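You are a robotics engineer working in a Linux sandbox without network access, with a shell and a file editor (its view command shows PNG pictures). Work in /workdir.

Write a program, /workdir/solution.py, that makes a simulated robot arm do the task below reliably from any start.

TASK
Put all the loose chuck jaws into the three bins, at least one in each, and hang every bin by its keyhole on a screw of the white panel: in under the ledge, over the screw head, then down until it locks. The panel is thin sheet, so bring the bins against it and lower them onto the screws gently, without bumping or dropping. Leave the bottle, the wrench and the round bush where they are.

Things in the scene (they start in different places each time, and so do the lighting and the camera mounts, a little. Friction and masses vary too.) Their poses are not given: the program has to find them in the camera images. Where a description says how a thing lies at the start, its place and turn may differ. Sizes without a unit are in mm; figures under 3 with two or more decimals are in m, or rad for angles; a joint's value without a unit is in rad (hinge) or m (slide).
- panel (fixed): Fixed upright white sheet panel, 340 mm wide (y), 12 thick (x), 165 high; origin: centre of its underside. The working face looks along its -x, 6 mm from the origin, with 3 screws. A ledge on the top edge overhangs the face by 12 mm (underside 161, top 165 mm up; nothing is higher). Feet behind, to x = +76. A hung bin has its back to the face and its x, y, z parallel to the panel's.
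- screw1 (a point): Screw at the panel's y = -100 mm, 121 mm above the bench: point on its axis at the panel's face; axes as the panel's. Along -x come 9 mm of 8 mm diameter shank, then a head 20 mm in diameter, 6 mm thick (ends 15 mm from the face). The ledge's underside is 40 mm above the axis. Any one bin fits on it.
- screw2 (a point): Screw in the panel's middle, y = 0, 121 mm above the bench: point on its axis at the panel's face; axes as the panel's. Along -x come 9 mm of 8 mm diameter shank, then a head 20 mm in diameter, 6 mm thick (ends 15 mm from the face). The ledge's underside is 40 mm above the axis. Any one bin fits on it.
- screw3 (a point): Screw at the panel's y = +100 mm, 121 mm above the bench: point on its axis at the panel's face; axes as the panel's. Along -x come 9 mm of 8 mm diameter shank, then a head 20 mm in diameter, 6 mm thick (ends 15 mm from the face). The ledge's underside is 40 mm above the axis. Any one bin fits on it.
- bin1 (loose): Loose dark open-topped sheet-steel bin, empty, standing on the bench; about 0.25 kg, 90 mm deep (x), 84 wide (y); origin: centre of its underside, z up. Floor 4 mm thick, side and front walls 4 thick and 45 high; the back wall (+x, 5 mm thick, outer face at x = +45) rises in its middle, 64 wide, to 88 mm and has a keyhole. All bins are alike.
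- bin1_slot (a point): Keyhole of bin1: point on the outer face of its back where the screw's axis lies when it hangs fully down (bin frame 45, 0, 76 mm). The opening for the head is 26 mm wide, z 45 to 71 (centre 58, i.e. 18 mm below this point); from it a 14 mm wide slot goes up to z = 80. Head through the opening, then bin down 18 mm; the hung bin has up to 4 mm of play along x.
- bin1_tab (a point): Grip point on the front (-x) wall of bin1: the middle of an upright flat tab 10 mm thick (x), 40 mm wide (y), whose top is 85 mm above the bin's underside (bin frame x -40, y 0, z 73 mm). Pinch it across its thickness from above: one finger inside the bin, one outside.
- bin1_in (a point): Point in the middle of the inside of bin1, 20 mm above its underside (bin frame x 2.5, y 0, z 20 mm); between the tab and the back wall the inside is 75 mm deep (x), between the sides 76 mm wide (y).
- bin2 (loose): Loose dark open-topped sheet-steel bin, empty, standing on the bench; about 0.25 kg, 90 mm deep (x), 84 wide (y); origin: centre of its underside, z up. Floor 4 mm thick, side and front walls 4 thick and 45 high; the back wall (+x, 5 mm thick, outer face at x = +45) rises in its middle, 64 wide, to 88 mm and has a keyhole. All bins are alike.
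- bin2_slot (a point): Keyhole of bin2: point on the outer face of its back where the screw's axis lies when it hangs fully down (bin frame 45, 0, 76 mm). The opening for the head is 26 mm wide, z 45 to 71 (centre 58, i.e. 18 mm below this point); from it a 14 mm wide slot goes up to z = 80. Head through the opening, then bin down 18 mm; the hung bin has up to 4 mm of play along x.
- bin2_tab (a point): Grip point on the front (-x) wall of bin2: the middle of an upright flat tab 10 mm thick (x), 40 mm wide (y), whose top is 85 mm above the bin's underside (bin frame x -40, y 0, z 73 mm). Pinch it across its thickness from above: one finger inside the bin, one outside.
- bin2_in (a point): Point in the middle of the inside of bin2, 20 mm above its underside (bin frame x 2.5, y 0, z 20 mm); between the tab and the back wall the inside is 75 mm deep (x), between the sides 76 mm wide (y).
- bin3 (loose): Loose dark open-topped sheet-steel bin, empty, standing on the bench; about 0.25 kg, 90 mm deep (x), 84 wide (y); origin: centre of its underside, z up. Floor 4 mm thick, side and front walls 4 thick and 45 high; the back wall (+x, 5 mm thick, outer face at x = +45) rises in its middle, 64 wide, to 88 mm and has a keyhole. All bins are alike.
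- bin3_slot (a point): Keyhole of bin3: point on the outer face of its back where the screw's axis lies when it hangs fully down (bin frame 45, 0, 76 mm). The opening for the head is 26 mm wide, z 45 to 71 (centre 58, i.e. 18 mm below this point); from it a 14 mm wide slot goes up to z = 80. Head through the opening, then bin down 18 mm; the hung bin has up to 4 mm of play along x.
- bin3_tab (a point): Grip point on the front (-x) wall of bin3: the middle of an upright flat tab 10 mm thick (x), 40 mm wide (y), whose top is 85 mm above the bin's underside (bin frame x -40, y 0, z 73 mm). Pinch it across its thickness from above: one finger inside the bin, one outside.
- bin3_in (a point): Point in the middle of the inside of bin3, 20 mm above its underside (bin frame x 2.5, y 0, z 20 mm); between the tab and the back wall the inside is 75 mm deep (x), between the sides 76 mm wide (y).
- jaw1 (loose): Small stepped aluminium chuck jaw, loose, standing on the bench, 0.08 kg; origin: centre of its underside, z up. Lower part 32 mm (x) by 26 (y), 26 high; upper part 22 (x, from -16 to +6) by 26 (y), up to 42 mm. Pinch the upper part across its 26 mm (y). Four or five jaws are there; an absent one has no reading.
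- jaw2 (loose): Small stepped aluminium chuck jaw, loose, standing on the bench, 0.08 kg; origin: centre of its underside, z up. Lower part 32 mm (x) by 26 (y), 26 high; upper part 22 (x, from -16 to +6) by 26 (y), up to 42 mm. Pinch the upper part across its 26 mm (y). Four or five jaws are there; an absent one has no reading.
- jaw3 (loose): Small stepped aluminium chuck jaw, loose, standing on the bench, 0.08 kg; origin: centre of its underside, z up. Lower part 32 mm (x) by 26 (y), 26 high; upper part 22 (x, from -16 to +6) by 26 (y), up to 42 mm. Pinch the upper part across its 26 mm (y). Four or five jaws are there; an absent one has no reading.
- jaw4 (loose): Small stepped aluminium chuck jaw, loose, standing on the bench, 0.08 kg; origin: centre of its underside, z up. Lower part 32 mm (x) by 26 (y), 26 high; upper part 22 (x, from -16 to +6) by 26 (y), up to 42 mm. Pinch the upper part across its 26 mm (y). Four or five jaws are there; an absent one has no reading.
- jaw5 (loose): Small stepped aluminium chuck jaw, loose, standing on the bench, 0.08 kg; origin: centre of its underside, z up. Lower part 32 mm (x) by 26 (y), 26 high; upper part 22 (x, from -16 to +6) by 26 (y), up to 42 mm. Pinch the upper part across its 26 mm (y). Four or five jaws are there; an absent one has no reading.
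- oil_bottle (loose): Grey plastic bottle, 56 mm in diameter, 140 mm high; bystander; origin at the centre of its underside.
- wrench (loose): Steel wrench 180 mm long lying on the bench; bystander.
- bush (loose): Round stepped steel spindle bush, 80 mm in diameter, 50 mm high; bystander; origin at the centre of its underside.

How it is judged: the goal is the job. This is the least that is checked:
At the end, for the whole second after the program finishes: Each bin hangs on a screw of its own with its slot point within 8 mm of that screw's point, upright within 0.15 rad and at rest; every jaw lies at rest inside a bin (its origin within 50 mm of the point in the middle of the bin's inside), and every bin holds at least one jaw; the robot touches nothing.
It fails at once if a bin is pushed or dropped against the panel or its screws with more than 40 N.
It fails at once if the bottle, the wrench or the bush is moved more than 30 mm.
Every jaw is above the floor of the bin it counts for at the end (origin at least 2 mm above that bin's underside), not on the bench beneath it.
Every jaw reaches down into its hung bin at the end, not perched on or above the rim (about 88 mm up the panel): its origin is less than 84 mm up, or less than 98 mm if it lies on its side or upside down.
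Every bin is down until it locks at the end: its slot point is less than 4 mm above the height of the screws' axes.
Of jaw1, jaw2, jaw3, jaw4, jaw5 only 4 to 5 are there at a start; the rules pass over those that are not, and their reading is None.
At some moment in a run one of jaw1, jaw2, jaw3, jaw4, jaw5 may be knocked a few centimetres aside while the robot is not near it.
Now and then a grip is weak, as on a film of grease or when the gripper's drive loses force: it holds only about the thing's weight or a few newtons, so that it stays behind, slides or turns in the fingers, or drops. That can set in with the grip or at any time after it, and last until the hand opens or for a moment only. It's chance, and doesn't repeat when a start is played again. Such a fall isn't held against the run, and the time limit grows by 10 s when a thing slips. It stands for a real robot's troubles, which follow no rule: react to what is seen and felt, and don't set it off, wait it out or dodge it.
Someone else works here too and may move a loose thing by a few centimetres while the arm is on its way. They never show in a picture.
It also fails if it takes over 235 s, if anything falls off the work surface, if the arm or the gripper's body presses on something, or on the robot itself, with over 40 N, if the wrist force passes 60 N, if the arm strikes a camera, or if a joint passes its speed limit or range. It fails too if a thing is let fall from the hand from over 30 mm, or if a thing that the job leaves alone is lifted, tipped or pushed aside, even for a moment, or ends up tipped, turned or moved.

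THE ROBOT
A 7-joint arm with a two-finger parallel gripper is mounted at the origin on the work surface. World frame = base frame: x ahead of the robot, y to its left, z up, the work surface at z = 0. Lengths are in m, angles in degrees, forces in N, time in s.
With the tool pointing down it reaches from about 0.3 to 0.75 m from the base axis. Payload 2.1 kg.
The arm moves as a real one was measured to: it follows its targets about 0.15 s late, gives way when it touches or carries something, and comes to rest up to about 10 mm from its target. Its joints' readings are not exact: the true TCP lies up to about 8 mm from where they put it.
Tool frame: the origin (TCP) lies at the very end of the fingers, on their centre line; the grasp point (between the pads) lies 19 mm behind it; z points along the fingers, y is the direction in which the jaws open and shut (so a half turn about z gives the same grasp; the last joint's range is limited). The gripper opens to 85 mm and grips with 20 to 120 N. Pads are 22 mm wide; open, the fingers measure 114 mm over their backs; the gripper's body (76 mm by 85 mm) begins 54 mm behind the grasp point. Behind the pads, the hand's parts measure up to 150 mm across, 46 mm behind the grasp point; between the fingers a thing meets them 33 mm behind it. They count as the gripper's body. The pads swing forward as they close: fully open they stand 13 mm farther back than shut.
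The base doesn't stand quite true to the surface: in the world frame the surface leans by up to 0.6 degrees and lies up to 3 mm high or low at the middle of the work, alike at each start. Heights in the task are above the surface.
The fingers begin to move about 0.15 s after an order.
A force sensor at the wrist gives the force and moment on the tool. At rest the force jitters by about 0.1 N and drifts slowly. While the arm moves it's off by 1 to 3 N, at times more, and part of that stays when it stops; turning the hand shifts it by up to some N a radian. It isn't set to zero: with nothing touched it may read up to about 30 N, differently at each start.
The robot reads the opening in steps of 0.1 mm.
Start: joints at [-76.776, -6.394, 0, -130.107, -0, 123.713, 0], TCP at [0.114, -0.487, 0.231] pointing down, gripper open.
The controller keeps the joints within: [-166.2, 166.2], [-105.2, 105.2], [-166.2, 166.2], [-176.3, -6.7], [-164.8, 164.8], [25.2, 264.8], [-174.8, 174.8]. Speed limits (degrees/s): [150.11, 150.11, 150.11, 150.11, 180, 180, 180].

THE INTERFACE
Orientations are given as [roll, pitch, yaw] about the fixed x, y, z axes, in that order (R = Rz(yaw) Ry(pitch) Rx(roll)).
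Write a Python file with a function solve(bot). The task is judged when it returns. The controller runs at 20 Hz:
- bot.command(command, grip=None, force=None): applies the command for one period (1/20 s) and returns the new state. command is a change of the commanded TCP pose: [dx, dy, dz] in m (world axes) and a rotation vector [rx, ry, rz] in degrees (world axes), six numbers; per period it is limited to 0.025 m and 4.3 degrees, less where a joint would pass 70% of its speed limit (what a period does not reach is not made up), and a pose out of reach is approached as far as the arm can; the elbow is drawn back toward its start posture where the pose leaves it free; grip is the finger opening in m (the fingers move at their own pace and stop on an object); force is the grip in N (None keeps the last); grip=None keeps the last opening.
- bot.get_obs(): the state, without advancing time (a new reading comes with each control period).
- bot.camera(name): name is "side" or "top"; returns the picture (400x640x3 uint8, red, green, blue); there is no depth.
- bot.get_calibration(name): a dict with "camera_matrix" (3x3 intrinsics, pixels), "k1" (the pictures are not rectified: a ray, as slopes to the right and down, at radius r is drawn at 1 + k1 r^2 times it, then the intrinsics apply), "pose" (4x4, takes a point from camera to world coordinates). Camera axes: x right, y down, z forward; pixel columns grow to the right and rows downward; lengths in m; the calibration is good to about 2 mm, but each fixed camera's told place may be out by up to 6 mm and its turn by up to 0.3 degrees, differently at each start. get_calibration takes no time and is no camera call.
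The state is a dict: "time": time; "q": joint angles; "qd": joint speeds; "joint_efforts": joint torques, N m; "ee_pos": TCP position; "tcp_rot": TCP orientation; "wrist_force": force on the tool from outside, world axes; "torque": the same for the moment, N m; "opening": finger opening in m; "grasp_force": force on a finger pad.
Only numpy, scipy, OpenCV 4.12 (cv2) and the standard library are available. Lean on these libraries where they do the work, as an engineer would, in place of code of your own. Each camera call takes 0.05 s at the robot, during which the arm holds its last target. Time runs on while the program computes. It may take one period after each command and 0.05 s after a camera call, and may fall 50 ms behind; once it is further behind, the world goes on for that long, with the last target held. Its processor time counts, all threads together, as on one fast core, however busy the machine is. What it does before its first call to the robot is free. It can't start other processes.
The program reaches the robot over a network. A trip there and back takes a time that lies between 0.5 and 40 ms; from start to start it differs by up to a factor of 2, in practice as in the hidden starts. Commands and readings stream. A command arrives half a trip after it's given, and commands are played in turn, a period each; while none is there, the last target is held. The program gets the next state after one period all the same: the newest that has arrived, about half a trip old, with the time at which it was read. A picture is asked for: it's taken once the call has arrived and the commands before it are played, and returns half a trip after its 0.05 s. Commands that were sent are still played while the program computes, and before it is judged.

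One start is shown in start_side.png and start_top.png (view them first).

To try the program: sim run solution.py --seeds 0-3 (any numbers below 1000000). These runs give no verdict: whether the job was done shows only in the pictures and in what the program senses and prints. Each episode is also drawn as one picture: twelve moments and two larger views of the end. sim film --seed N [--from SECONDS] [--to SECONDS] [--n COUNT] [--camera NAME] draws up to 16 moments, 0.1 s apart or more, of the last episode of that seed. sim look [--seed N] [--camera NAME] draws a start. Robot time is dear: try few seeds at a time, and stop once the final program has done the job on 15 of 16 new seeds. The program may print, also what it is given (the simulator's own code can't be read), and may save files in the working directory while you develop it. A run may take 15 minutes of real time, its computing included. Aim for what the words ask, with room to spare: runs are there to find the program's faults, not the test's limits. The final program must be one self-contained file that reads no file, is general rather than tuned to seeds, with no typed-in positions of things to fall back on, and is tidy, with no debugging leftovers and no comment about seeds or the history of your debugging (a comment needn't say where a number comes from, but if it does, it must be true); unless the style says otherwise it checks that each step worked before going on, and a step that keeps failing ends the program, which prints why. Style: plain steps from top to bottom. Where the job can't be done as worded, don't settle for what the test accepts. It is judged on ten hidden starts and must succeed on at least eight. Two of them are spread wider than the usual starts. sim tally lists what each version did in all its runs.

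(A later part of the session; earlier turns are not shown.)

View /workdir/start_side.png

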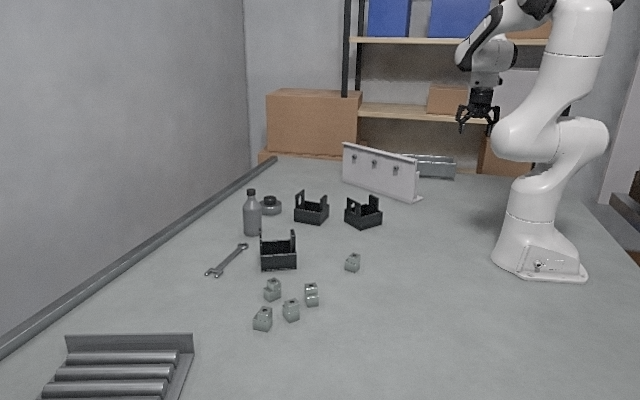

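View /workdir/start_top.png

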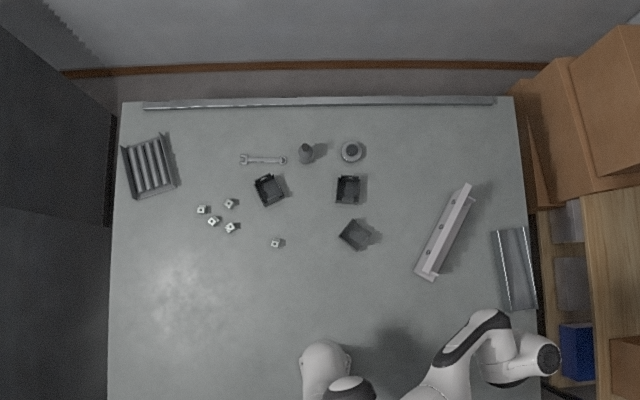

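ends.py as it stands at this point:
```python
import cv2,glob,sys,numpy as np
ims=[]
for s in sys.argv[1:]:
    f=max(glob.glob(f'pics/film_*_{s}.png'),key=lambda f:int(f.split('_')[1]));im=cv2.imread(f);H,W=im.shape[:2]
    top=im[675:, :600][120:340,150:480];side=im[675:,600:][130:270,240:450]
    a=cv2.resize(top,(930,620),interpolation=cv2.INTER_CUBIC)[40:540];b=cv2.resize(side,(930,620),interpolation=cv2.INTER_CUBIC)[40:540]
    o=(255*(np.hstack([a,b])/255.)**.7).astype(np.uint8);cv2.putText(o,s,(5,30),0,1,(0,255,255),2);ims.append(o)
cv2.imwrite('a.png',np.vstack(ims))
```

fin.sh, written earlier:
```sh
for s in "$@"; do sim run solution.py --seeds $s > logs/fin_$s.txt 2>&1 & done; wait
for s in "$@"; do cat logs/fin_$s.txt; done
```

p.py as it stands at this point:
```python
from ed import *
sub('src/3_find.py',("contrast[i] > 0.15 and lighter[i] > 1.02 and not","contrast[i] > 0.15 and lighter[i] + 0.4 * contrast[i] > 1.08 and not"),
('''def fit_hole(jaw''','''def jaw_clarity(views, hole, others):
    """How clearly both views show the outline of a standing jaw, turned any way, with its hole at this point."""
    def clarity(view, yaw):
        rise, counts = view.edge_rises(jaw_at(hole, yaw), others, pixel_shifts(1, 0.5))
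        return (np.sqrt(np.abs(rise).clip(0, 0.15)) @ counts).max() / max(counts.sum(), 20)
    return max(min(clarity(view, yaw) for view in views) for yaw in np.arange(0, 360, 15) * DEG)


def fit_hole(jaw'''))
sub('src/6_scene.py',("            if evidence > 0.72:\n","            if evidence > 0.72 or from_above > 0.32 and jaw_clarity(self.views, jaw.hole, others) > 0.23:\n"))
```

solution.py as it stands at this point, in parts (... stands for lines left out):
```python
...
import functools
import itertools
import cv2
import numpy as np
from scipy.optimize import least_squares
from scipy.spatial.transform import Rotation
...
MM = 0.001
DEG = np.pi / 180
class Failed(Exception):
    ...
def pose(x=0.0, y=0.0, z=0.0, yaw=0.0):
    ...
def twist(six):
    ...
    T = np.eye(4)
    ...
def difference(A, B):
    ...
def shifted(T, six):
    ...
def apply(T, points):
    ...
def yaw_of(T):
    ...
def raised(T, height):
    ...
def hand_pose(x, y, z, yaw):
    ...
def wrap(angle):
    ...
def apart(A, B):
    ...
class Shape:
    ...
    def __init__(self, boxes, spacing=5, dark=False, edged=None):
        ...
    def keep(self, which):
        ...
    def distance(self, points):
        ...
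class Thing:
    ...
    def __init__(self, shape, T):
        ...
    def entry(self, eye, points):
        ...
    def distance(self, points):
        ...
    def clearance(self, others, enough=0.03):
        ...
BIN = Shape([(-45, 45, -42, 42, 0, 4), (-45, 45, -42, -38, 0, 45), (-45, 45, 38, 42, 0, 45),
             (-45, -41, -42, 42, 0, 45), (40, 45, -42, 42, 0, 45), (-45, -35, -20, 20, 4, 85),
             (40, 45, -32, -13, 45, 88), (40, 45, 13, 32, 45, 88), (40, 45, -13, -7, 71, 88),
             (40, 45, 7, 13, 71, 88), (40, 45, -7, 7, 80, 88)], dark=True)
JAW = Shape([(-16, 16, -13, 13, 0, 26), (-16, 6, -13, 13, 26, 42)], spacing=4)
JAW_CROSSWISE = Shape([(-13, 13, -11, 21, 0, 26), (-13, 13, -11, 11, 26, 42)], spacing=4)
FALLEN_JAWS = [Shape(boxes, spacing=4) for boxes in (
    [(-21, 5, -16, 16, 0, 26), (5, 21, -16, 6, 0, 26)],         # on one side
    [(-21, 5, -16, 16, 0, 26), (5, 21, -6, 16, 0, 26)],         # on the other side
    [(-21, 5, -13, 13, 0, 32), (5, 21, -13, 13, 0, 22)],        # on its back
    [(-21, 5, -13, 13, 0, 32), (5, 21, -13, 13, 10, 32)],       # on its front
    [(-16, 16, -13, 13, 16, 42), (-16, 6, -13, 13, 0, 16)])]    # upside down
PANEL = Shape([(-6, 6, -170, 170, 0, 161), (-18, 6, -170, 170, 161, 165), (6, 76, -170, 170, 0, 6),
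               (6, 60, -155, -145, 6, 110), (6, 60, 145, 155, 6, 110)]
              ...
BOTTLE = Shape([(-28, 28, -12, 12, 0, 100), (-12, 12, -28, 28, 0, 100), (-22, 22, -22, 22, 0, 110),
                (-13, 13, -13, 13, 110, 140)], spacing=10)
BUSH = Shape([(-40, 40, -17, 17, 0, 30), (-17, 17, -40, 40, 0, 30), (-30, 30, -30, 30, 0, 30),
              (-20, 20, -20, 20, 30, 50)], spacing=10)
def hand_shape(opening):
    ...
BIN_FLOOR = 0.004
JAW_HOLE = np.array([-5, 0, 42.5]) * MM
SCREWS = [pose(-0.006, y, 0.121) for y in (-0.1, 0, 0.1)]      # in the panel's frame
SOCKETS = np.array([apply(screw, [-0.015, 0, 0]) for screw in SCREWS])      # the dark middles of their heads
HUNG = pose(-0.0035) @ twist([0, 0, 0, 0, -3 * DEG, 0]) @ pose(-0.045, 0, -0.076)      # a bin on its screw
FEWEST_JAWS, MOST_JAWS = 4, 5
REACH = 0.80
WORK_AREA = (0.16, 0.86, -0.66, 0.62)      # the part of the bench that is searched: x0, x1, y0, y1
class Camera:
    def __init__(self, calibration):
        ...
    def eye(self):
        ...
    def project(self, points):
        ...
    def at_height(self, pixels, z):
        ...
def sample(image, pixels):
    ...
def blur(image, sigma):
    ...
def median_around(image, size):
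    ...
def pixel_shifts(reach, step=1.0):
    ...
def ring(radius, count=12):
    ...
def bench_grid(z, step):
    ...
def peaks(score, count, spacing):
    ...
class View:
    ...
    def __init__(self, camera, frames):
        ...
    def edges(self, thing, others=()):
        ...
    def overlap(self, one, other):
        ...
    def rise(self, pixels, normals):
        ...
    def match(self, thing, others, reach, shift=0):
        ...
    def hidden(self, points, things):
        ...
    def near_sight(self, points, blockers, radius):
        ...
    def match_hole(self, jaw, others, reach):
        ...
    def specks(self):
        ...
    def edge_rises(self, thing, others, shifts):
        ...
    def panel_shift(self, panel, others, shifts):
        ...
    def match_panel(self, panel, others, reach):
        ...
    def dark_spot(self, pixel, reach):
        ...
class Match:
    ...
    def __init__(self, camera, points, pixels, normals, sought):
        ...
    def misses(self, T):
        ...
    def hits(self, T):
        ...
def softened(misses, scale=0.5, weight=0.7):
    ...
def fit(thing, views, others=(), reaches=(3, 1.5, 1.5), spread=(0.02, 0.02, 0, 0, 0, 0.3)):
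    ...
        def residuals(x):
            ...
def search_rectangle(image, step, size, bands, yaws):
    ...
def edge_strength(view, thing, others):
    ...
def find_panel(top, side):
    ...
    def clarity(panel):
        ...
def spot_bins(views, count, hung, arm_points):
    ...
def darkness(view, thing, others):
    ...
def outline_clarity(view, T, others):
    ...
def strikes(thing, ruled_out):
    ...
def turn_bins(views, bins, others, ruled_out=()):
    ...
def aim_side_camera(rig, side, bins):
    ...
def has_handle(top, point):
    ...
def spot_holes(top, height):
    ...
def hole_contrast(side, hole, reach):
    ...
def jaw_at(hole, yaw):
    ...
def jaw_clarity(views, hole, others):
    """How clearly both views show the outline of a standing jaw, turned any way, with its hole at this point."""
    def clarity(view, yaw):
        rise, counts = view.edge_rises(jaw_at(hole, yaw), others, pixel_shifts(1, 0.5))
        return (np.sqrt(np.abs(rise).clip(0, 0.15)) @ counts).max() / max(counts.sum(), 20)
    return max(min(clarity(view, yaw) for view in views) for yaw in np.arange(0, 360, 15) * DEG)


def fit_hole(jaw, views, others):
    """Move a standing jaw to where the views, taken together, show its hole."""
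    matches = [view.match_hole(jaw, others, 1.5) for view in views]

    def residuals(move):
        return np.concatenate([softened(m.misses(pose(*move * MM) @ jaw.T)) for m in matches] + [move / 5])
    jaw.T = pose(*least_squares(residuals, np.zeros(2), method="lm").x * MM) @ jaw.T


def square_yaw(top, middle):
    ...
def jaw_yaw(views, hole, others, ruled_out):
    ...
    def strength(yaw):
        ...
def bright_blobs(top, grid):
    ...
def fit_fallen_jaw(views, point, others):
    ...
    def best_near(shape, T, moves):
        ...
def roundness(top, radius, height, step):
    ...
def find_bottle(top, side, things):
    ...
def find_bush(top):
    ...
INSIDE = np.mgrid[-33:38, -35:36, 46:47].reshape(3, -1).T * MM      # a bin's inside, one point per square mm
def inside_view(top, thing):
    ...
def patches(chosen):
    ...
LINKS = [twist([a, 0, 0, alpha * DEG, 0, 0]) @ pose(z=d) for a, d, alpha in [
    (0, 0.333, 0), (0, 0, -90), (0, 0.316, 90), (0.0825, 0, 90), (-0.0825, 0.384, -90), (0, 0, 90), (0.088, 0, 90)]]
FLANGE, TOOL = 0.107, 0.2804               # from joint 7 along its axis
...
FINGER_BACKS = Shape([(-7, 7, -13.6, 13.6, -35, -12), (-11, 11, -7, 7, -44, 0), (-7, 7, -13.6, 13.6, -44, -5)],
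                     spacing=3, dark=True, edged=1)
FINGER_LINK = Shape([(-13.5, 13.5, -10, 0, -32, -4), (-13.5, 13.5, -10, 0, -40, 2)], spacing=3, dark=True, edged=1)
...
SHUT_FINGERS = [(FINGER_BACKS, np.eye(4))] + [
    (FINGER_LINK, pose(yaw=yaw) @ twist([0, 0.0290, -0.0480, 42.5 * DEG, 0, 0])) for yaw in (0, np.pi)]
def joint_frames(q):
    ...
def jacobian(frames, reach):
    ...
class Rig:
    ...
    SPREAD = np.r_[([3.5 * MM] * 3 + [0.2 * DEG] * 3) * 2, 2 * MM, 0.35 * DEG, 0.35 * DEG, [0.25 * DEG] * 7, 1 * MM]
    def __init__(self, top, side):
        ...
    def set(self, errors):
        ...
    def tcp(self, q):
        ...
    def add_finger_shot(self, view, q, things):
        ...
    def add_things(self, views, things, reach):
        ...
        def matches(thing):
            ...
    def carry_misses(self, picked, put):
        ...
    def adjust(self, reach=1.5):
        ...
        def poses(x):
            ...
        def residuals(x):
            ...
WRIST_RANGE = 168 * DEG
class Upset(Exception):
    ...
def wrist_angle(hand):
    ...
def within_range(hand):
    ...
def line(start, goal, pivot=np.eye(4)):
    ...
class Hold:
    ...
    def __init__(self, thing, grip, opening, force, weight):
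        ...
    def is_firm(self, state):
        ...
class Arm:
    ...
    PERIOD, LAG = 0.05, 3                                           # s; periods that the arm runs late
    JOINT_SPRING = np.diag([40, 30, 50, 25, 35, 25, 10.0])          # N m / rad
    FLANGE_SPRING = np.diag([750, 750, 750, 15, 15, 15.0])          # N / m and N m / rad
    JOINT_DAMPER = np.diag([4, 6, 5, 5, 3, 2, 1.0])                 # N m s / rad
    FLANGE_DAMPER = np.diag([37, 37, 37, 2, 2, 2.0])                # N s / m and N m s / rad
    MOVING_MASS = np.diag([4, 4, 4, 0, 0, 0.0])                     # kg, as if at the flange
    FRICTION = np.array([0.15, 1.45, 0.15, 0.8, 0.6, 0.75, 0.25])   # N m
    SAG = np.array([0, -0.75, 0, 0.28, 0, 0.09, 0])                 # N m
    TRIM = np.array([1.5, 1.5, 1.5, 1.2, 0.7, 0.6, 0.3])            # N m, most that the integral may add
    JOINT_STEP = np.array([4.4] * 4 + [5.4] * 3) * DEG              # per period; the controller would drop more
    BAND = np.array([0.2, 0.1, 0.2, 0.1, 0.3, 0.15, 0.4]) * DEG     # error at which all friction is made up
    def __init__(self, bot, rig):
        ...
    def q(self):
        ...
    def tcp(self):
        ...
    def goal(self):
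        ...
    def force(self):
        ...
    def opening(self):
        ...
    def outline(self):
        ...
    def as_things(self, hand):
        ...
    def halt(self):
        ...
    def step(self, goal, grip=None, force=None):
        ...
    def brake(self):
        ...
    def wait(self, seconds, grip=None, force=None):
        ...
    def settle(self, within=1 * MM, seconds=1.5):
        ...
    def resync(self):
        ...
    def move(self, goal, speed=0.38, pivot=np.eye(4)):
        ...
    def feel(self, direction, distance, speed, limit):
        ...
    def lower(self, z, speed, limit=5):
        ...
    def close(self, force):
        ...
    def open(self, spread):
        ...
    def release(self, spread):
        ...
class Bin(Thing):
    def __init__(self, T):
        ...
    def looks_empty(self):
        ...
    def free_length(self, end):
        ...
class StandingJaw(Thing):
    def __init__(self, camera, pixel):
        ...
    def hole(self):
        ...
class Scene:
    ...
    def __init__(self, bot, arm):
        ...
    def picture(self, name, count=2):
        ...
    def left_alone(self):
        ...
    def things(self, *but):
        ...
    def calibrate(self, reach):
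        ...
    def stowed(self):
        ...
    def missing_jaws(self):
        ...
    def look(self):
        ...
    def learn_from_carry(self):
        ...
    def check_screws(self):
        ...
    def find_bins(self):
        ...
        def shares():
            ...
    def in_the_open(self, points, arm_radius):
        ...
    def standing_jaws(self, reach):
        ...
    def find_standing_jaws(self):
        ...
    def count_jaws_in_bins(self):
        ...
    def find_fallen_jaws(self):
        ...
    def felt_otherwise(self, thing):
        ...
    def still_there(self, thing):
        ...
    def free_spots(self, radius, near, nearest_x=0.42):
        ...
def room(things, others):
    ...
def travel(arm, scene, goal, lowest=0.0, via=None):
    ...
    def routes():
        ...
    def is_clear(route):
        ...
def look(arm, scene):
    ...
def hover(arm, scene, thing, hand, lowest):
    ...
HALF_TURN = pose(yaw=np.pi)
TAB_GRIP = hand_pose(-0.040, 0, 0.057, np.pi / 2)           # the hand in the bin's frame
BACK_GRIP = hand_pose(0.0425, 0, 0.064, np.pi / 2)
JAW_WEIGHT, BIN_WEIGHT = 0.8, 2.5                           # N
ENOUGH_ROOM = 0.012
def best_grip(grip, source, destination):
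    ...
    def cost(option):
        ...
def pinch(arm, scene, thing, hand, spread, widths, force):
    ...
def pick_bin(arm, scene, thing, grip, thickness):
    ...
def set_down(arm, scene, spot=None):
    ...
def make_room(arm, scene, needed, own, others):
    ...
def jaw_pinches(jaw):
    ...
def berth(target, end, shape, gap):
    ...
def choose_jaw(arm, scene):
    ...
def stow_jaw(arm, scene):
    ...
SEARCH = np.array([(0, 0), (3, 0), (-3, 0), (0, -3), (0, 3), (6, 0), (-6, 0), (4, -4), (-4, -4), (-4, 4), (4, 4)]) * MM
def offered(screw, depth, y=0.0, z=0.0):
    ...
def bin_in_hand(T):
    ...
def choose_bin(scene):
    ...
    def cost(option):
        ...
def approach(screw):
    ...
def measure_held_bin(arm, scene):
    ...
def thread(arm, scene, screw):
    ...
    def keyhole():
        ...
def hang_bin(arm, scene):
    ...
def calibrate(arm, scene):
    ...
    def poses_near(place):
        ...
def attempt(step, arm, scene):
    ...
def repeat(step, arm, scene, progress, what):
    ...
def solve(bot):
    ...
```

Call bash:
```json
{"restart": true}
```

```bash
cd /workdir; md5sum solution.py; grep -n "jaw_clarity\|0.4 \* contrast" solution.py src/*.py; ls dev_* 2>/dev/null; pgrep -af "sim run"; tail -5 logs/out_133.txt; nproc; timeout 30 sim tally | tail -40
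```

```text
6dbee046c4461ce61c1eaa4eea957fed  solution.py
solution.py:571:             if contrast[i] > 0.15 and lighter[i] + 0.4 * contrast[i] > 1.08 and not has_handle(top, holes[i])]
solution.py:587:def jaw_clarity(views, hole, others):
solution.py:1206:            if evidence > 0.72 or from_above > 0.32 and jaw_clarity(self.views, jaw.hole, others) > 0.23:
src/3_find.py:154:             if contrast[i] > 0.15 and lighter[i] + 0.4 * contrast[i] > 1.08 and not has_handle(top, holes[i])]
src/3_find.py:170:def jaw_clarity(views, hole, others):
src/6_scene.py:179:            if evidence > 0.72 or from_above > 0.32 and jaw_clarity(self.views, jaw.hole, others) > 0.23:
    9.97 tcp [384.19 -12.7  116.82] goal 110.0 sent 107.2 [-1.48 -1.15  0.47]
    10.03 tcp [387.07  -7.17 115.59] goal 110.0 sent 106.8 [-0.86 -0.93 -0.11]
    Stopped: end of test
seed 133 drawn, picture: /workdir/pics/film_96_133.png
1 run
4
versions 1-53: 72 runs
version 54, dev_105.py: 1 runs, on seeds 105; peak wrist force 12 N, highest fall 0 mm, largest shift of a thing to be left alone 0 mm
version 55, dev_107.py: 1 runs, on seeds 107; peak wrist force 18 N, highest fall 0 mm, largest shift of a thing to be left alone 0 mm
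version 56, solution.py: 8 runs, on seeds 110-117; peak wrist force 24 N, highest fall 9 mm, largest shift of a thing to be left alone 0 mm
version 57, dev_116.py: 1 runs, on seeds 116; peak wrist force 20 N, highest fall 0 mm, largest shift of a thing to be left alone 0 mm
version 58, solution.py: 4 runs, on seeds 120-123; peak wrist force 14 N, highest fall 2 mm, largest shift of a thing to be left alone 0 mm
version 59, dev_41.py: 1 runs, on seeds 41; peak wrist force 13 N, highest fall 4 mm, largest shift of a thing to be left alone 0 mm
version 60, dev_122.py: 1 runs, on seeds 122; peak wrist force 8 N, highest fall 6 mm, largest shift of a thing to be left alone 0 mm
version 61, solution.py: 4 runs, on seeds 130-133; peak wrist force 61 N, highest fall 0 mm, largest shift of a thing to be left alone 0 mm
version 62, dev_133.py: 1 runs, on seeds 133; peak wrist force 71 N, highest fall 0 mm, largest shift of a thing to be left alone 0 mm
version 63, dev_133.py: 1 runs, on seeds 133; peak wrist force 79 N, highest fall 0 mm, largest shift of a thing to be left alone 0 mm
version 64, dev_133.py: 1 runs, on seeds 133; peak wrist force 17 N, highest fall 0 mm, largest shift of a thing to be left alone 0 mm
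version 65, solution.py: 4 runs, on seeds 133,140-142; peak wrist force 20 N, highest fall 0 mm, largest shift of a thing to be left alone 0 mm
The program as it stands hasn't run.
```

```bash
cd /workdir; python - <<'EOF'
s=open('solution.py').read()
s=s.replace("lighter[i] + 0.4 * contrast[i] > 1.08","lighter[i] > 1.02").replace(" or from_above > 0.32 and jaw_clarity(self.views, jaw.hole, others) > 0.23","")
a=s.index("def jaw_clarity");b=s.index("def fit_hole(jaw")
open('fallback.txt','w').write(s[:a]+s[b:])
EOF
md5sum fallback.txt; grep -n "#dbg\|seed" solution.py; awk 'length>120' solution.py
timeout 330 sh fin.sh 133 143 144 145; OMP_NUM_THREADS=1 timeout 30 python ends.py 133 143 144 145
```

```text
c7aa0562942d79adf7b7f2bd45779fe7  fallback.txt
Traceback (most recent call last):
  File "/workdir/ends.py", line 4, in <module>
    f=max(glob.glob(f'pics/film_*_{s}.png'),key=lambda f:int(f.split('_')[1]));im=cv2.imread(f);H,W=im.shape[:2]
ValueError: max() iterable argument is empty
```

```bash
cd /workdir; pgrep -af "sim" | head; tail -n 12 logs/fin_{133,143,144,145}.txt; ls -lt --time-style=full-iso pics | head -8; ls -l --time-style=full-iso logs/fin_14[012].txt p.py; timeout 15 sim tally | tail -3
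```

```text
==> logs/fin_133.txt <==

==> logs/fin_143.txt <==

==> logs/fin_144.txt <==

==> logs/fin_145.txt <==
total 113612
-rw-r--r-- 1 agent agent 1804309 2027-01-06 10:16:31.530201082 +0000 film_98_142.png
-rw-r--r-- 1 agent agent 1855674 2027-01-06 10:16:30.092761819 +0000 film_97_133.png
-rw-r--r-- 1 agent agent 1863686 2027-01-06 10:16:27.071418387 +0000 film_99_140.png
-rw-r--r-- 1 agent agent 1835309 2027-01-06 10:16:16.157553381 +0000 film_100_141.png
-rw-r--r-- 1 agent agent 1596688 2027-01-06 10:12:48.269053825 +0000 film_96_133.png
-rw-r--r-- 1 agent agent 1489328 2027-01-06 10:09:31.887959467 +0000 film_95_133.png
-rw-r--r-- 1 agent agent 1484622 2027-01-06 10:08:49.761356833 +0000 film_94_133.png
-rw-r--r-- 1 agent agent 391 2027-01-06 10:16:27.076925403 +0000 logs/fin_140.txt
-rw-r--r-- 1 agent agent 392 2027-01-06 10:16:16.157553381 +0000 logs/fin_141.txt
-rw-r--r-- 1 agent agent 468 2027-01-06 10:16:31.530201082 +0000 logs/fin_142.txt
-rw-r--r-- 1 agent agent 840 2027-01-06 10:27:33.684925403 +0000 p.py
version 64, dev_133.py: 1 runs, on seeds 133; peak wrist force 17 N, highest fall 0 mm, largest shift of a thing to be left alone 0 mm
version 65, solution.py: 4 runs, on seeds 133,140-142; peak wrist force 20 N, highest fall 0 mm, largest shift of a thing to be left alone 0 mm
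version 66, solution.py as it stands: 4 runs, on seeds 133,143-145; peak wrist force 17 N, highest fall 3 mm, largest shift of a thing to be left alone 0 mm
```

```bash
cd /workdir; for s in 133 143 144 145; do (timeout 60 sim film --seed $s --from 100 --n 6 --camera top > logs/film_$s.txt 2>&1 &) ; done; for i in $(seq 60); do sleep 1; pgrep -f "sim film" >/dev/null || break; done; cat logs/film_{133,143,144,145}.txt; ls -lt --time-style=full-iso pics | head -8
```

```text
picture: /workdir/pics/part_4_133.png
picture: /workdir/pics/part_2_143.png
picture: /workdir/pics/part_3_144.png
picture: /workdir/pics/part_1_145.png
total 117072
-rw-r--r-- 1 agent agent  889328 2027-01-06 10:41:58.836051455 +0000 part_4_133.png
-rw-r--r-- 1 agent agent  856695 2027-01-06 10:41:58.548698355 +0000 part_3_144.png
-rw-r--r-- 1 agent agent  893537 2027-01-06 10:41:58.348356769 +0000 part_2_143.png
-rw-r--r-- 1 agent agent  889554 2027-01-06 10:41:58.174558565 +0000 part_1_145.png
-rw-r--r-- 1 agent agent 1804309 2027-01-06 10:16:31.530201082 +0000 film_98_142.png
-rw-r--r-- 1 agent agent 1855674 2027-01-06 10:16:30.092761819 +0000 film_97_133.png
-rw-r--r-- 1 agent agent 1863686 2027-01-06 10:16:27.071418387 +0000 film_99_140.png
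```

View /workdir/pics/part_4_133.png

View /workdir/pics/part_2_143.png

View /workdir/pics/part_3_144.png

View /workdir/pics/part_1_145.png

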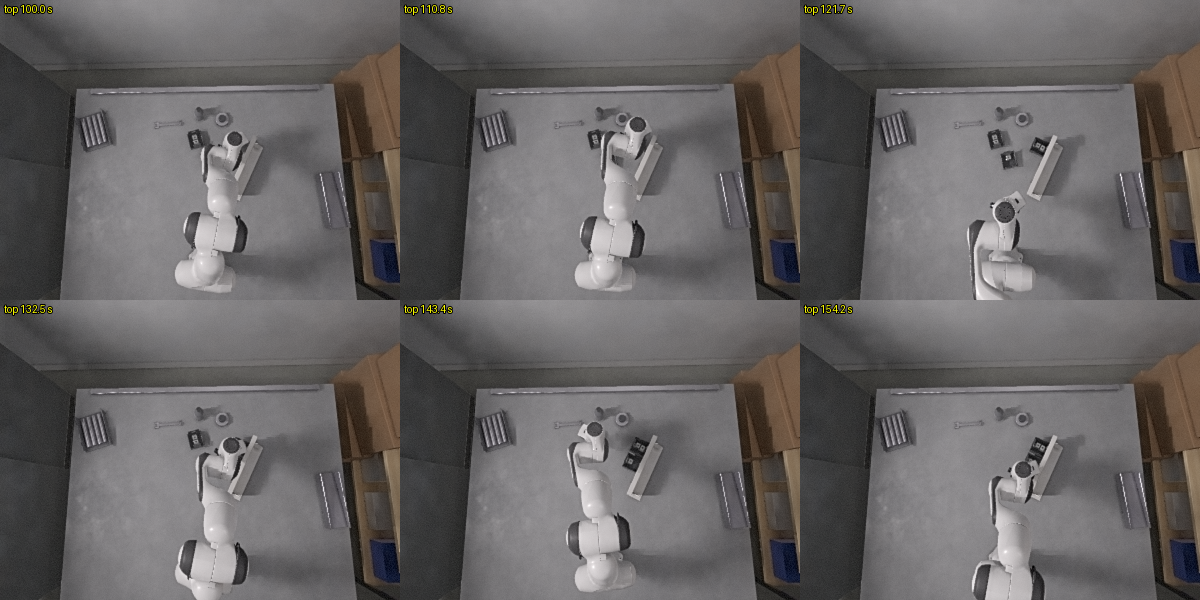

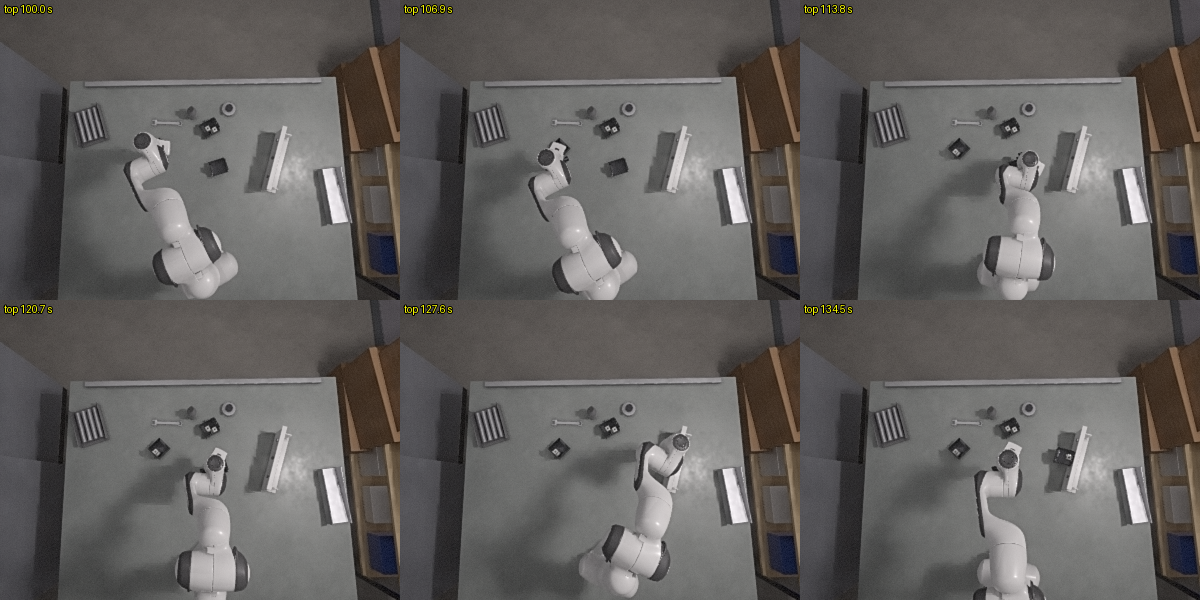

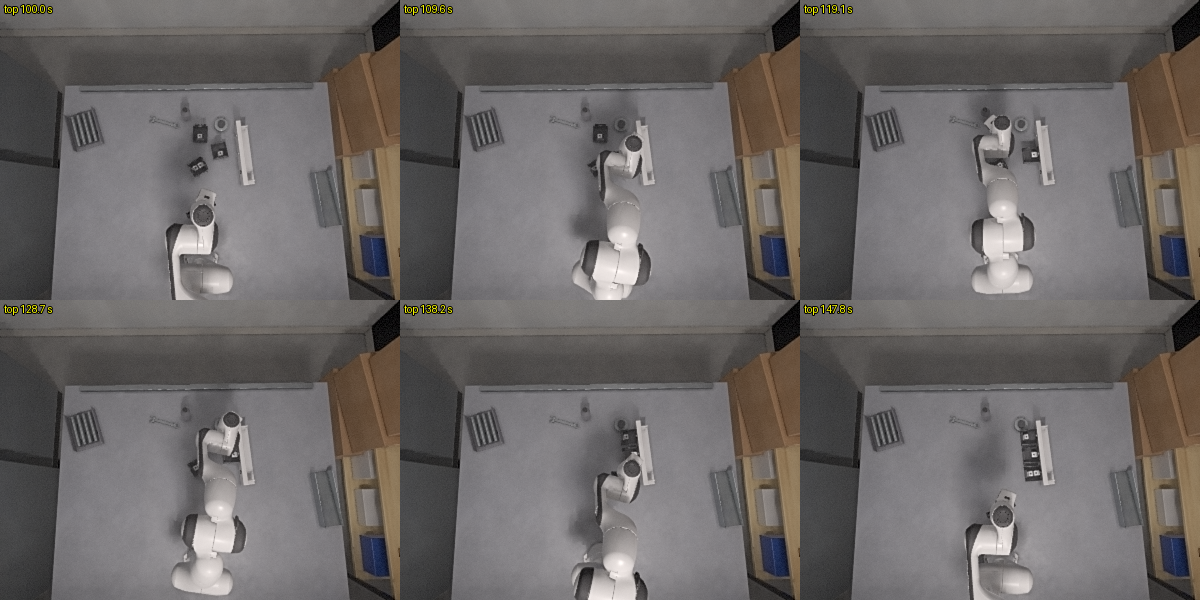

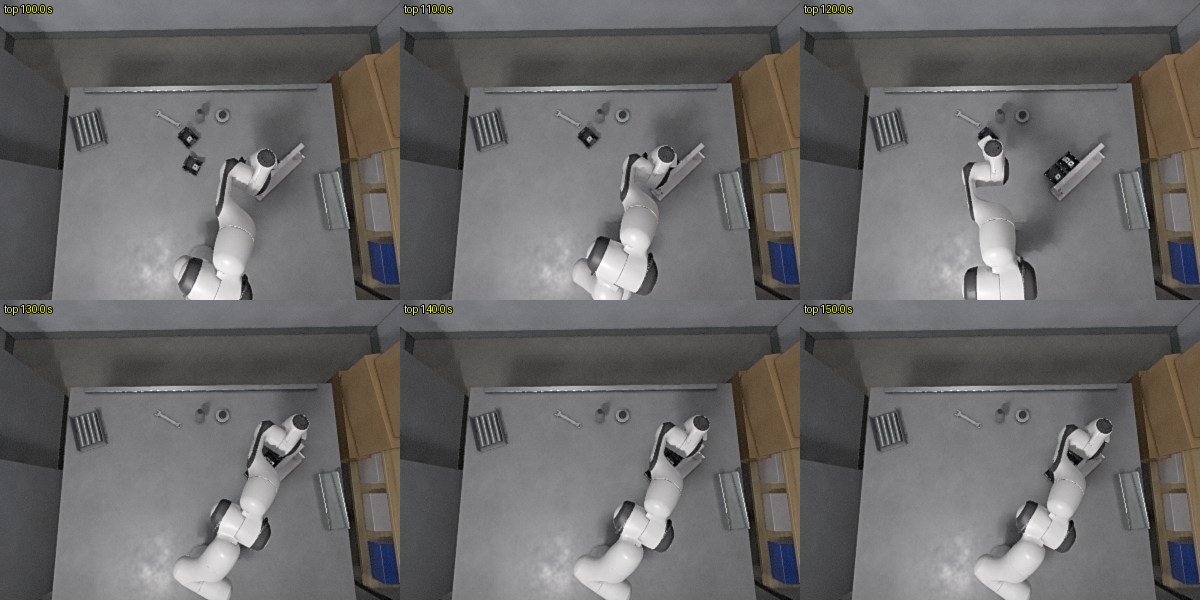

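```bash
cd /workdir; (timeout 40 sim film --seed 144 --from 146 --n 2 --camera side > logs/film_144.txt 2>&1 &); timeout 340 sh fin.sh 133 145; tail -n 12 logs/fin_133.txt logs/fin_145.txt logs/film_144.txt; OMP_NUM_THREADS=1 timeout 15 python ends.py 133 145; timeout 10 sim tally | tail -1
```

```text
==> logs/fin_133.txt <==

==> logs/fin_145.txt <==

==> logs/film_144.txt <==
picture: /workdir/pics/part_5_144.png
version 66, solution.py as it stands: 5 runs, on seeds 133,143-145; peak wrist force 17 N, highest fall 3 mm, largest shift of a thing to be left alone 0 mm
Traceback (most recent call last):
  File "/workdir/ends.py", line 4, in <module>
    f=max(glob.glob(f'pics/film_*_{s}.png'),key=lambda f:int(f.split('_')[1]));im=cv2.imread(f);H,W=im.shape[:2]
ValueError: max() iterable argument is empty
```

```bash
cd /workdir; for s in 133 145; do timeout 12 sim film --seed $s --from 140 --n 3 --camera top > logs/film_$s.txt 2>&1 & done; wait; python -c "
import cv2,numpy as np
ims=[cv2.imread(open(f'logs/film_{s}.txt').read().split()[-1]) for s in (133,145,144)]
cv2.imwrite('a.png',np.vstack([cv2.resize(i,(1200,i.shape[0]*1200//i.shape[1])) for i in ims]))"; md5sum solution.py
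```

View /workdir/a.png

```text
6dbee046c4461ce61c1eaa4eea957fed  solution.py
```

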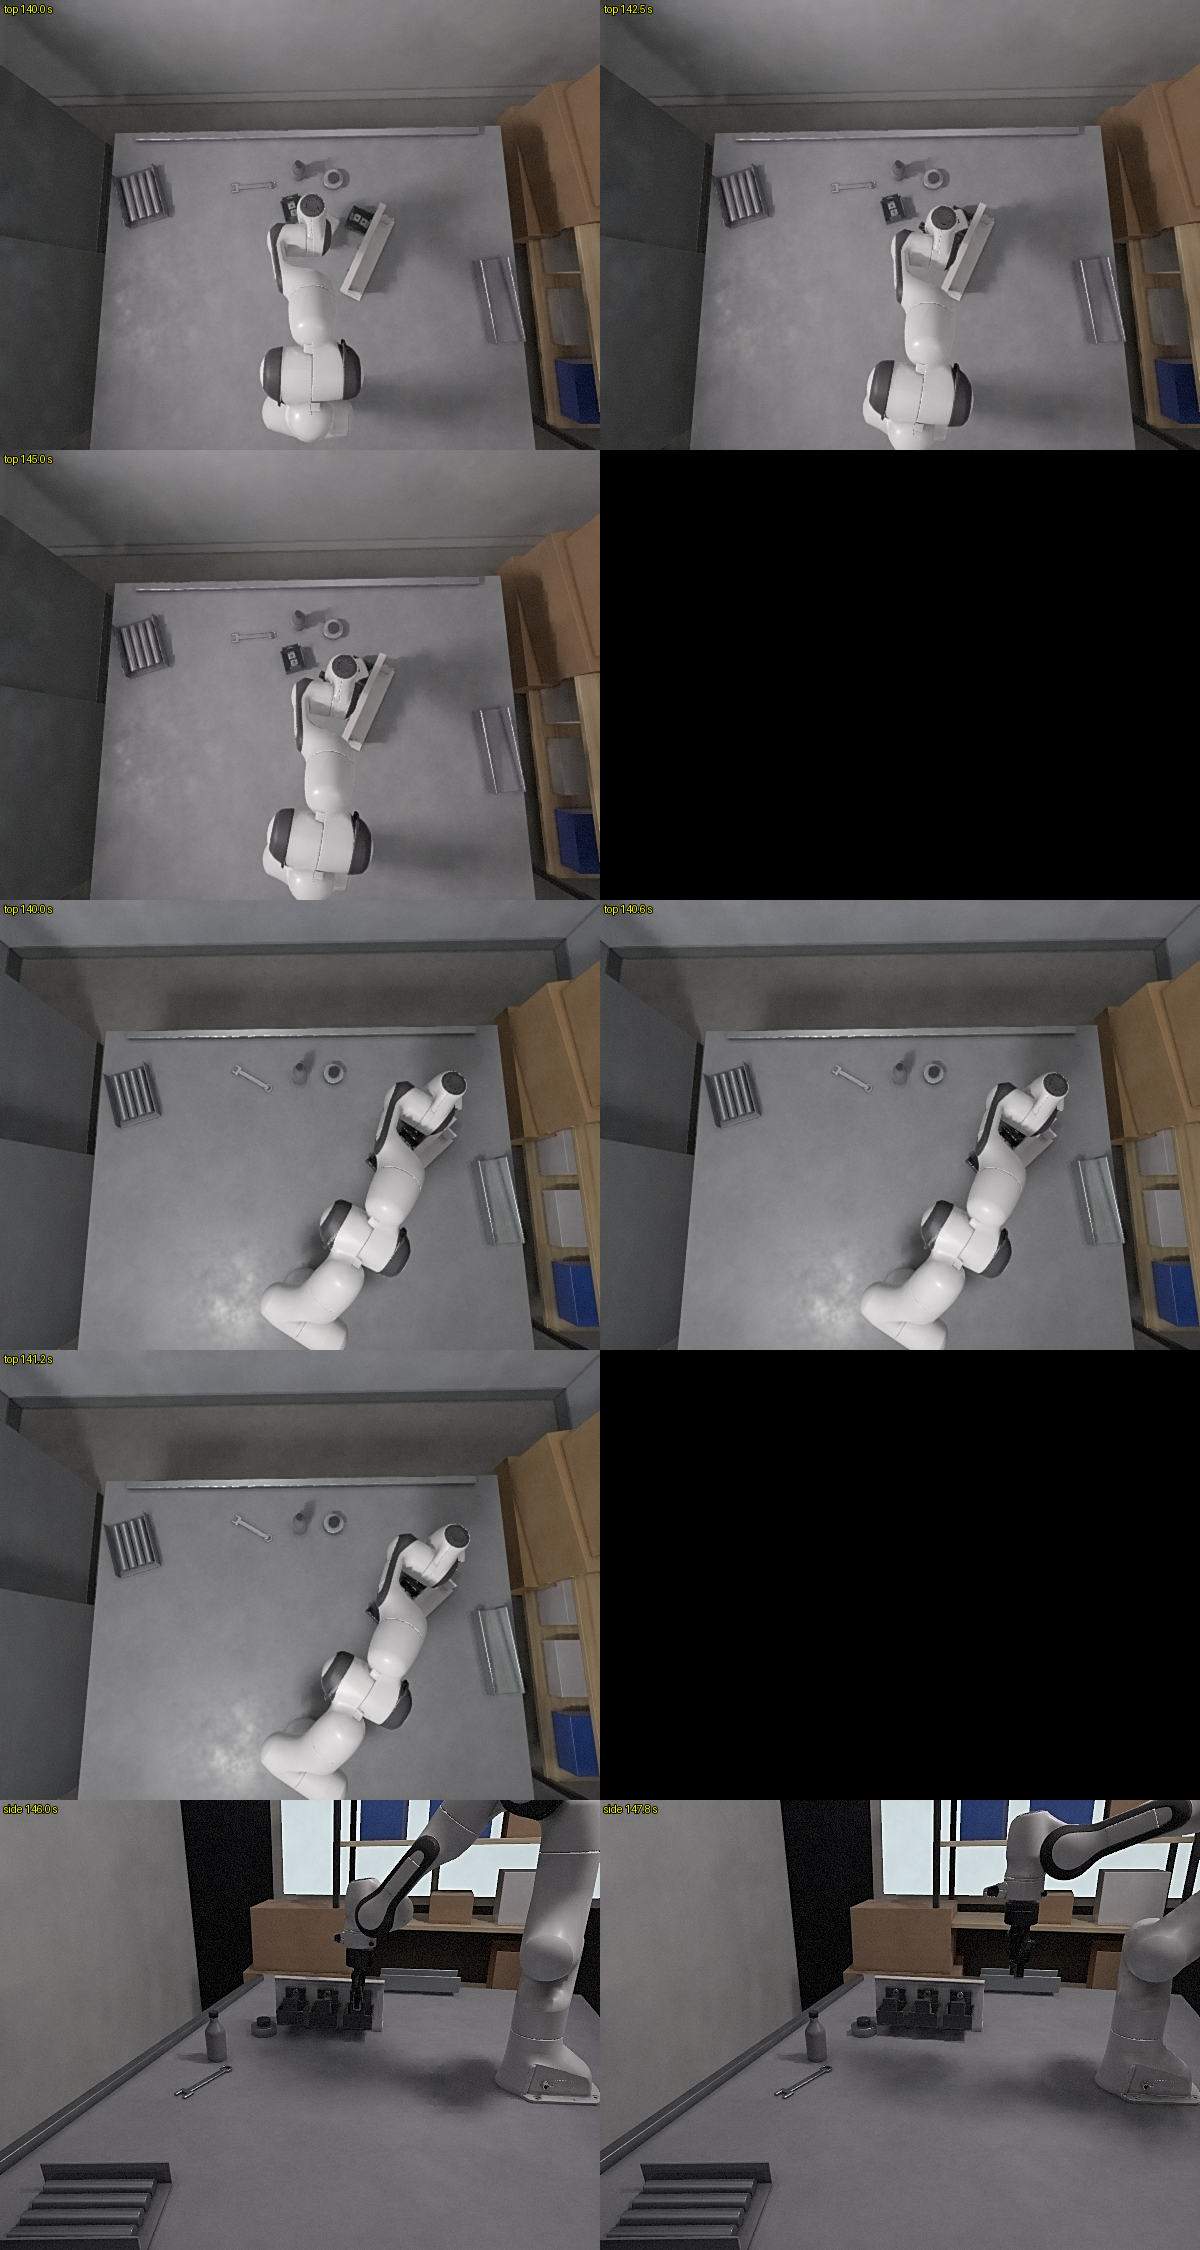

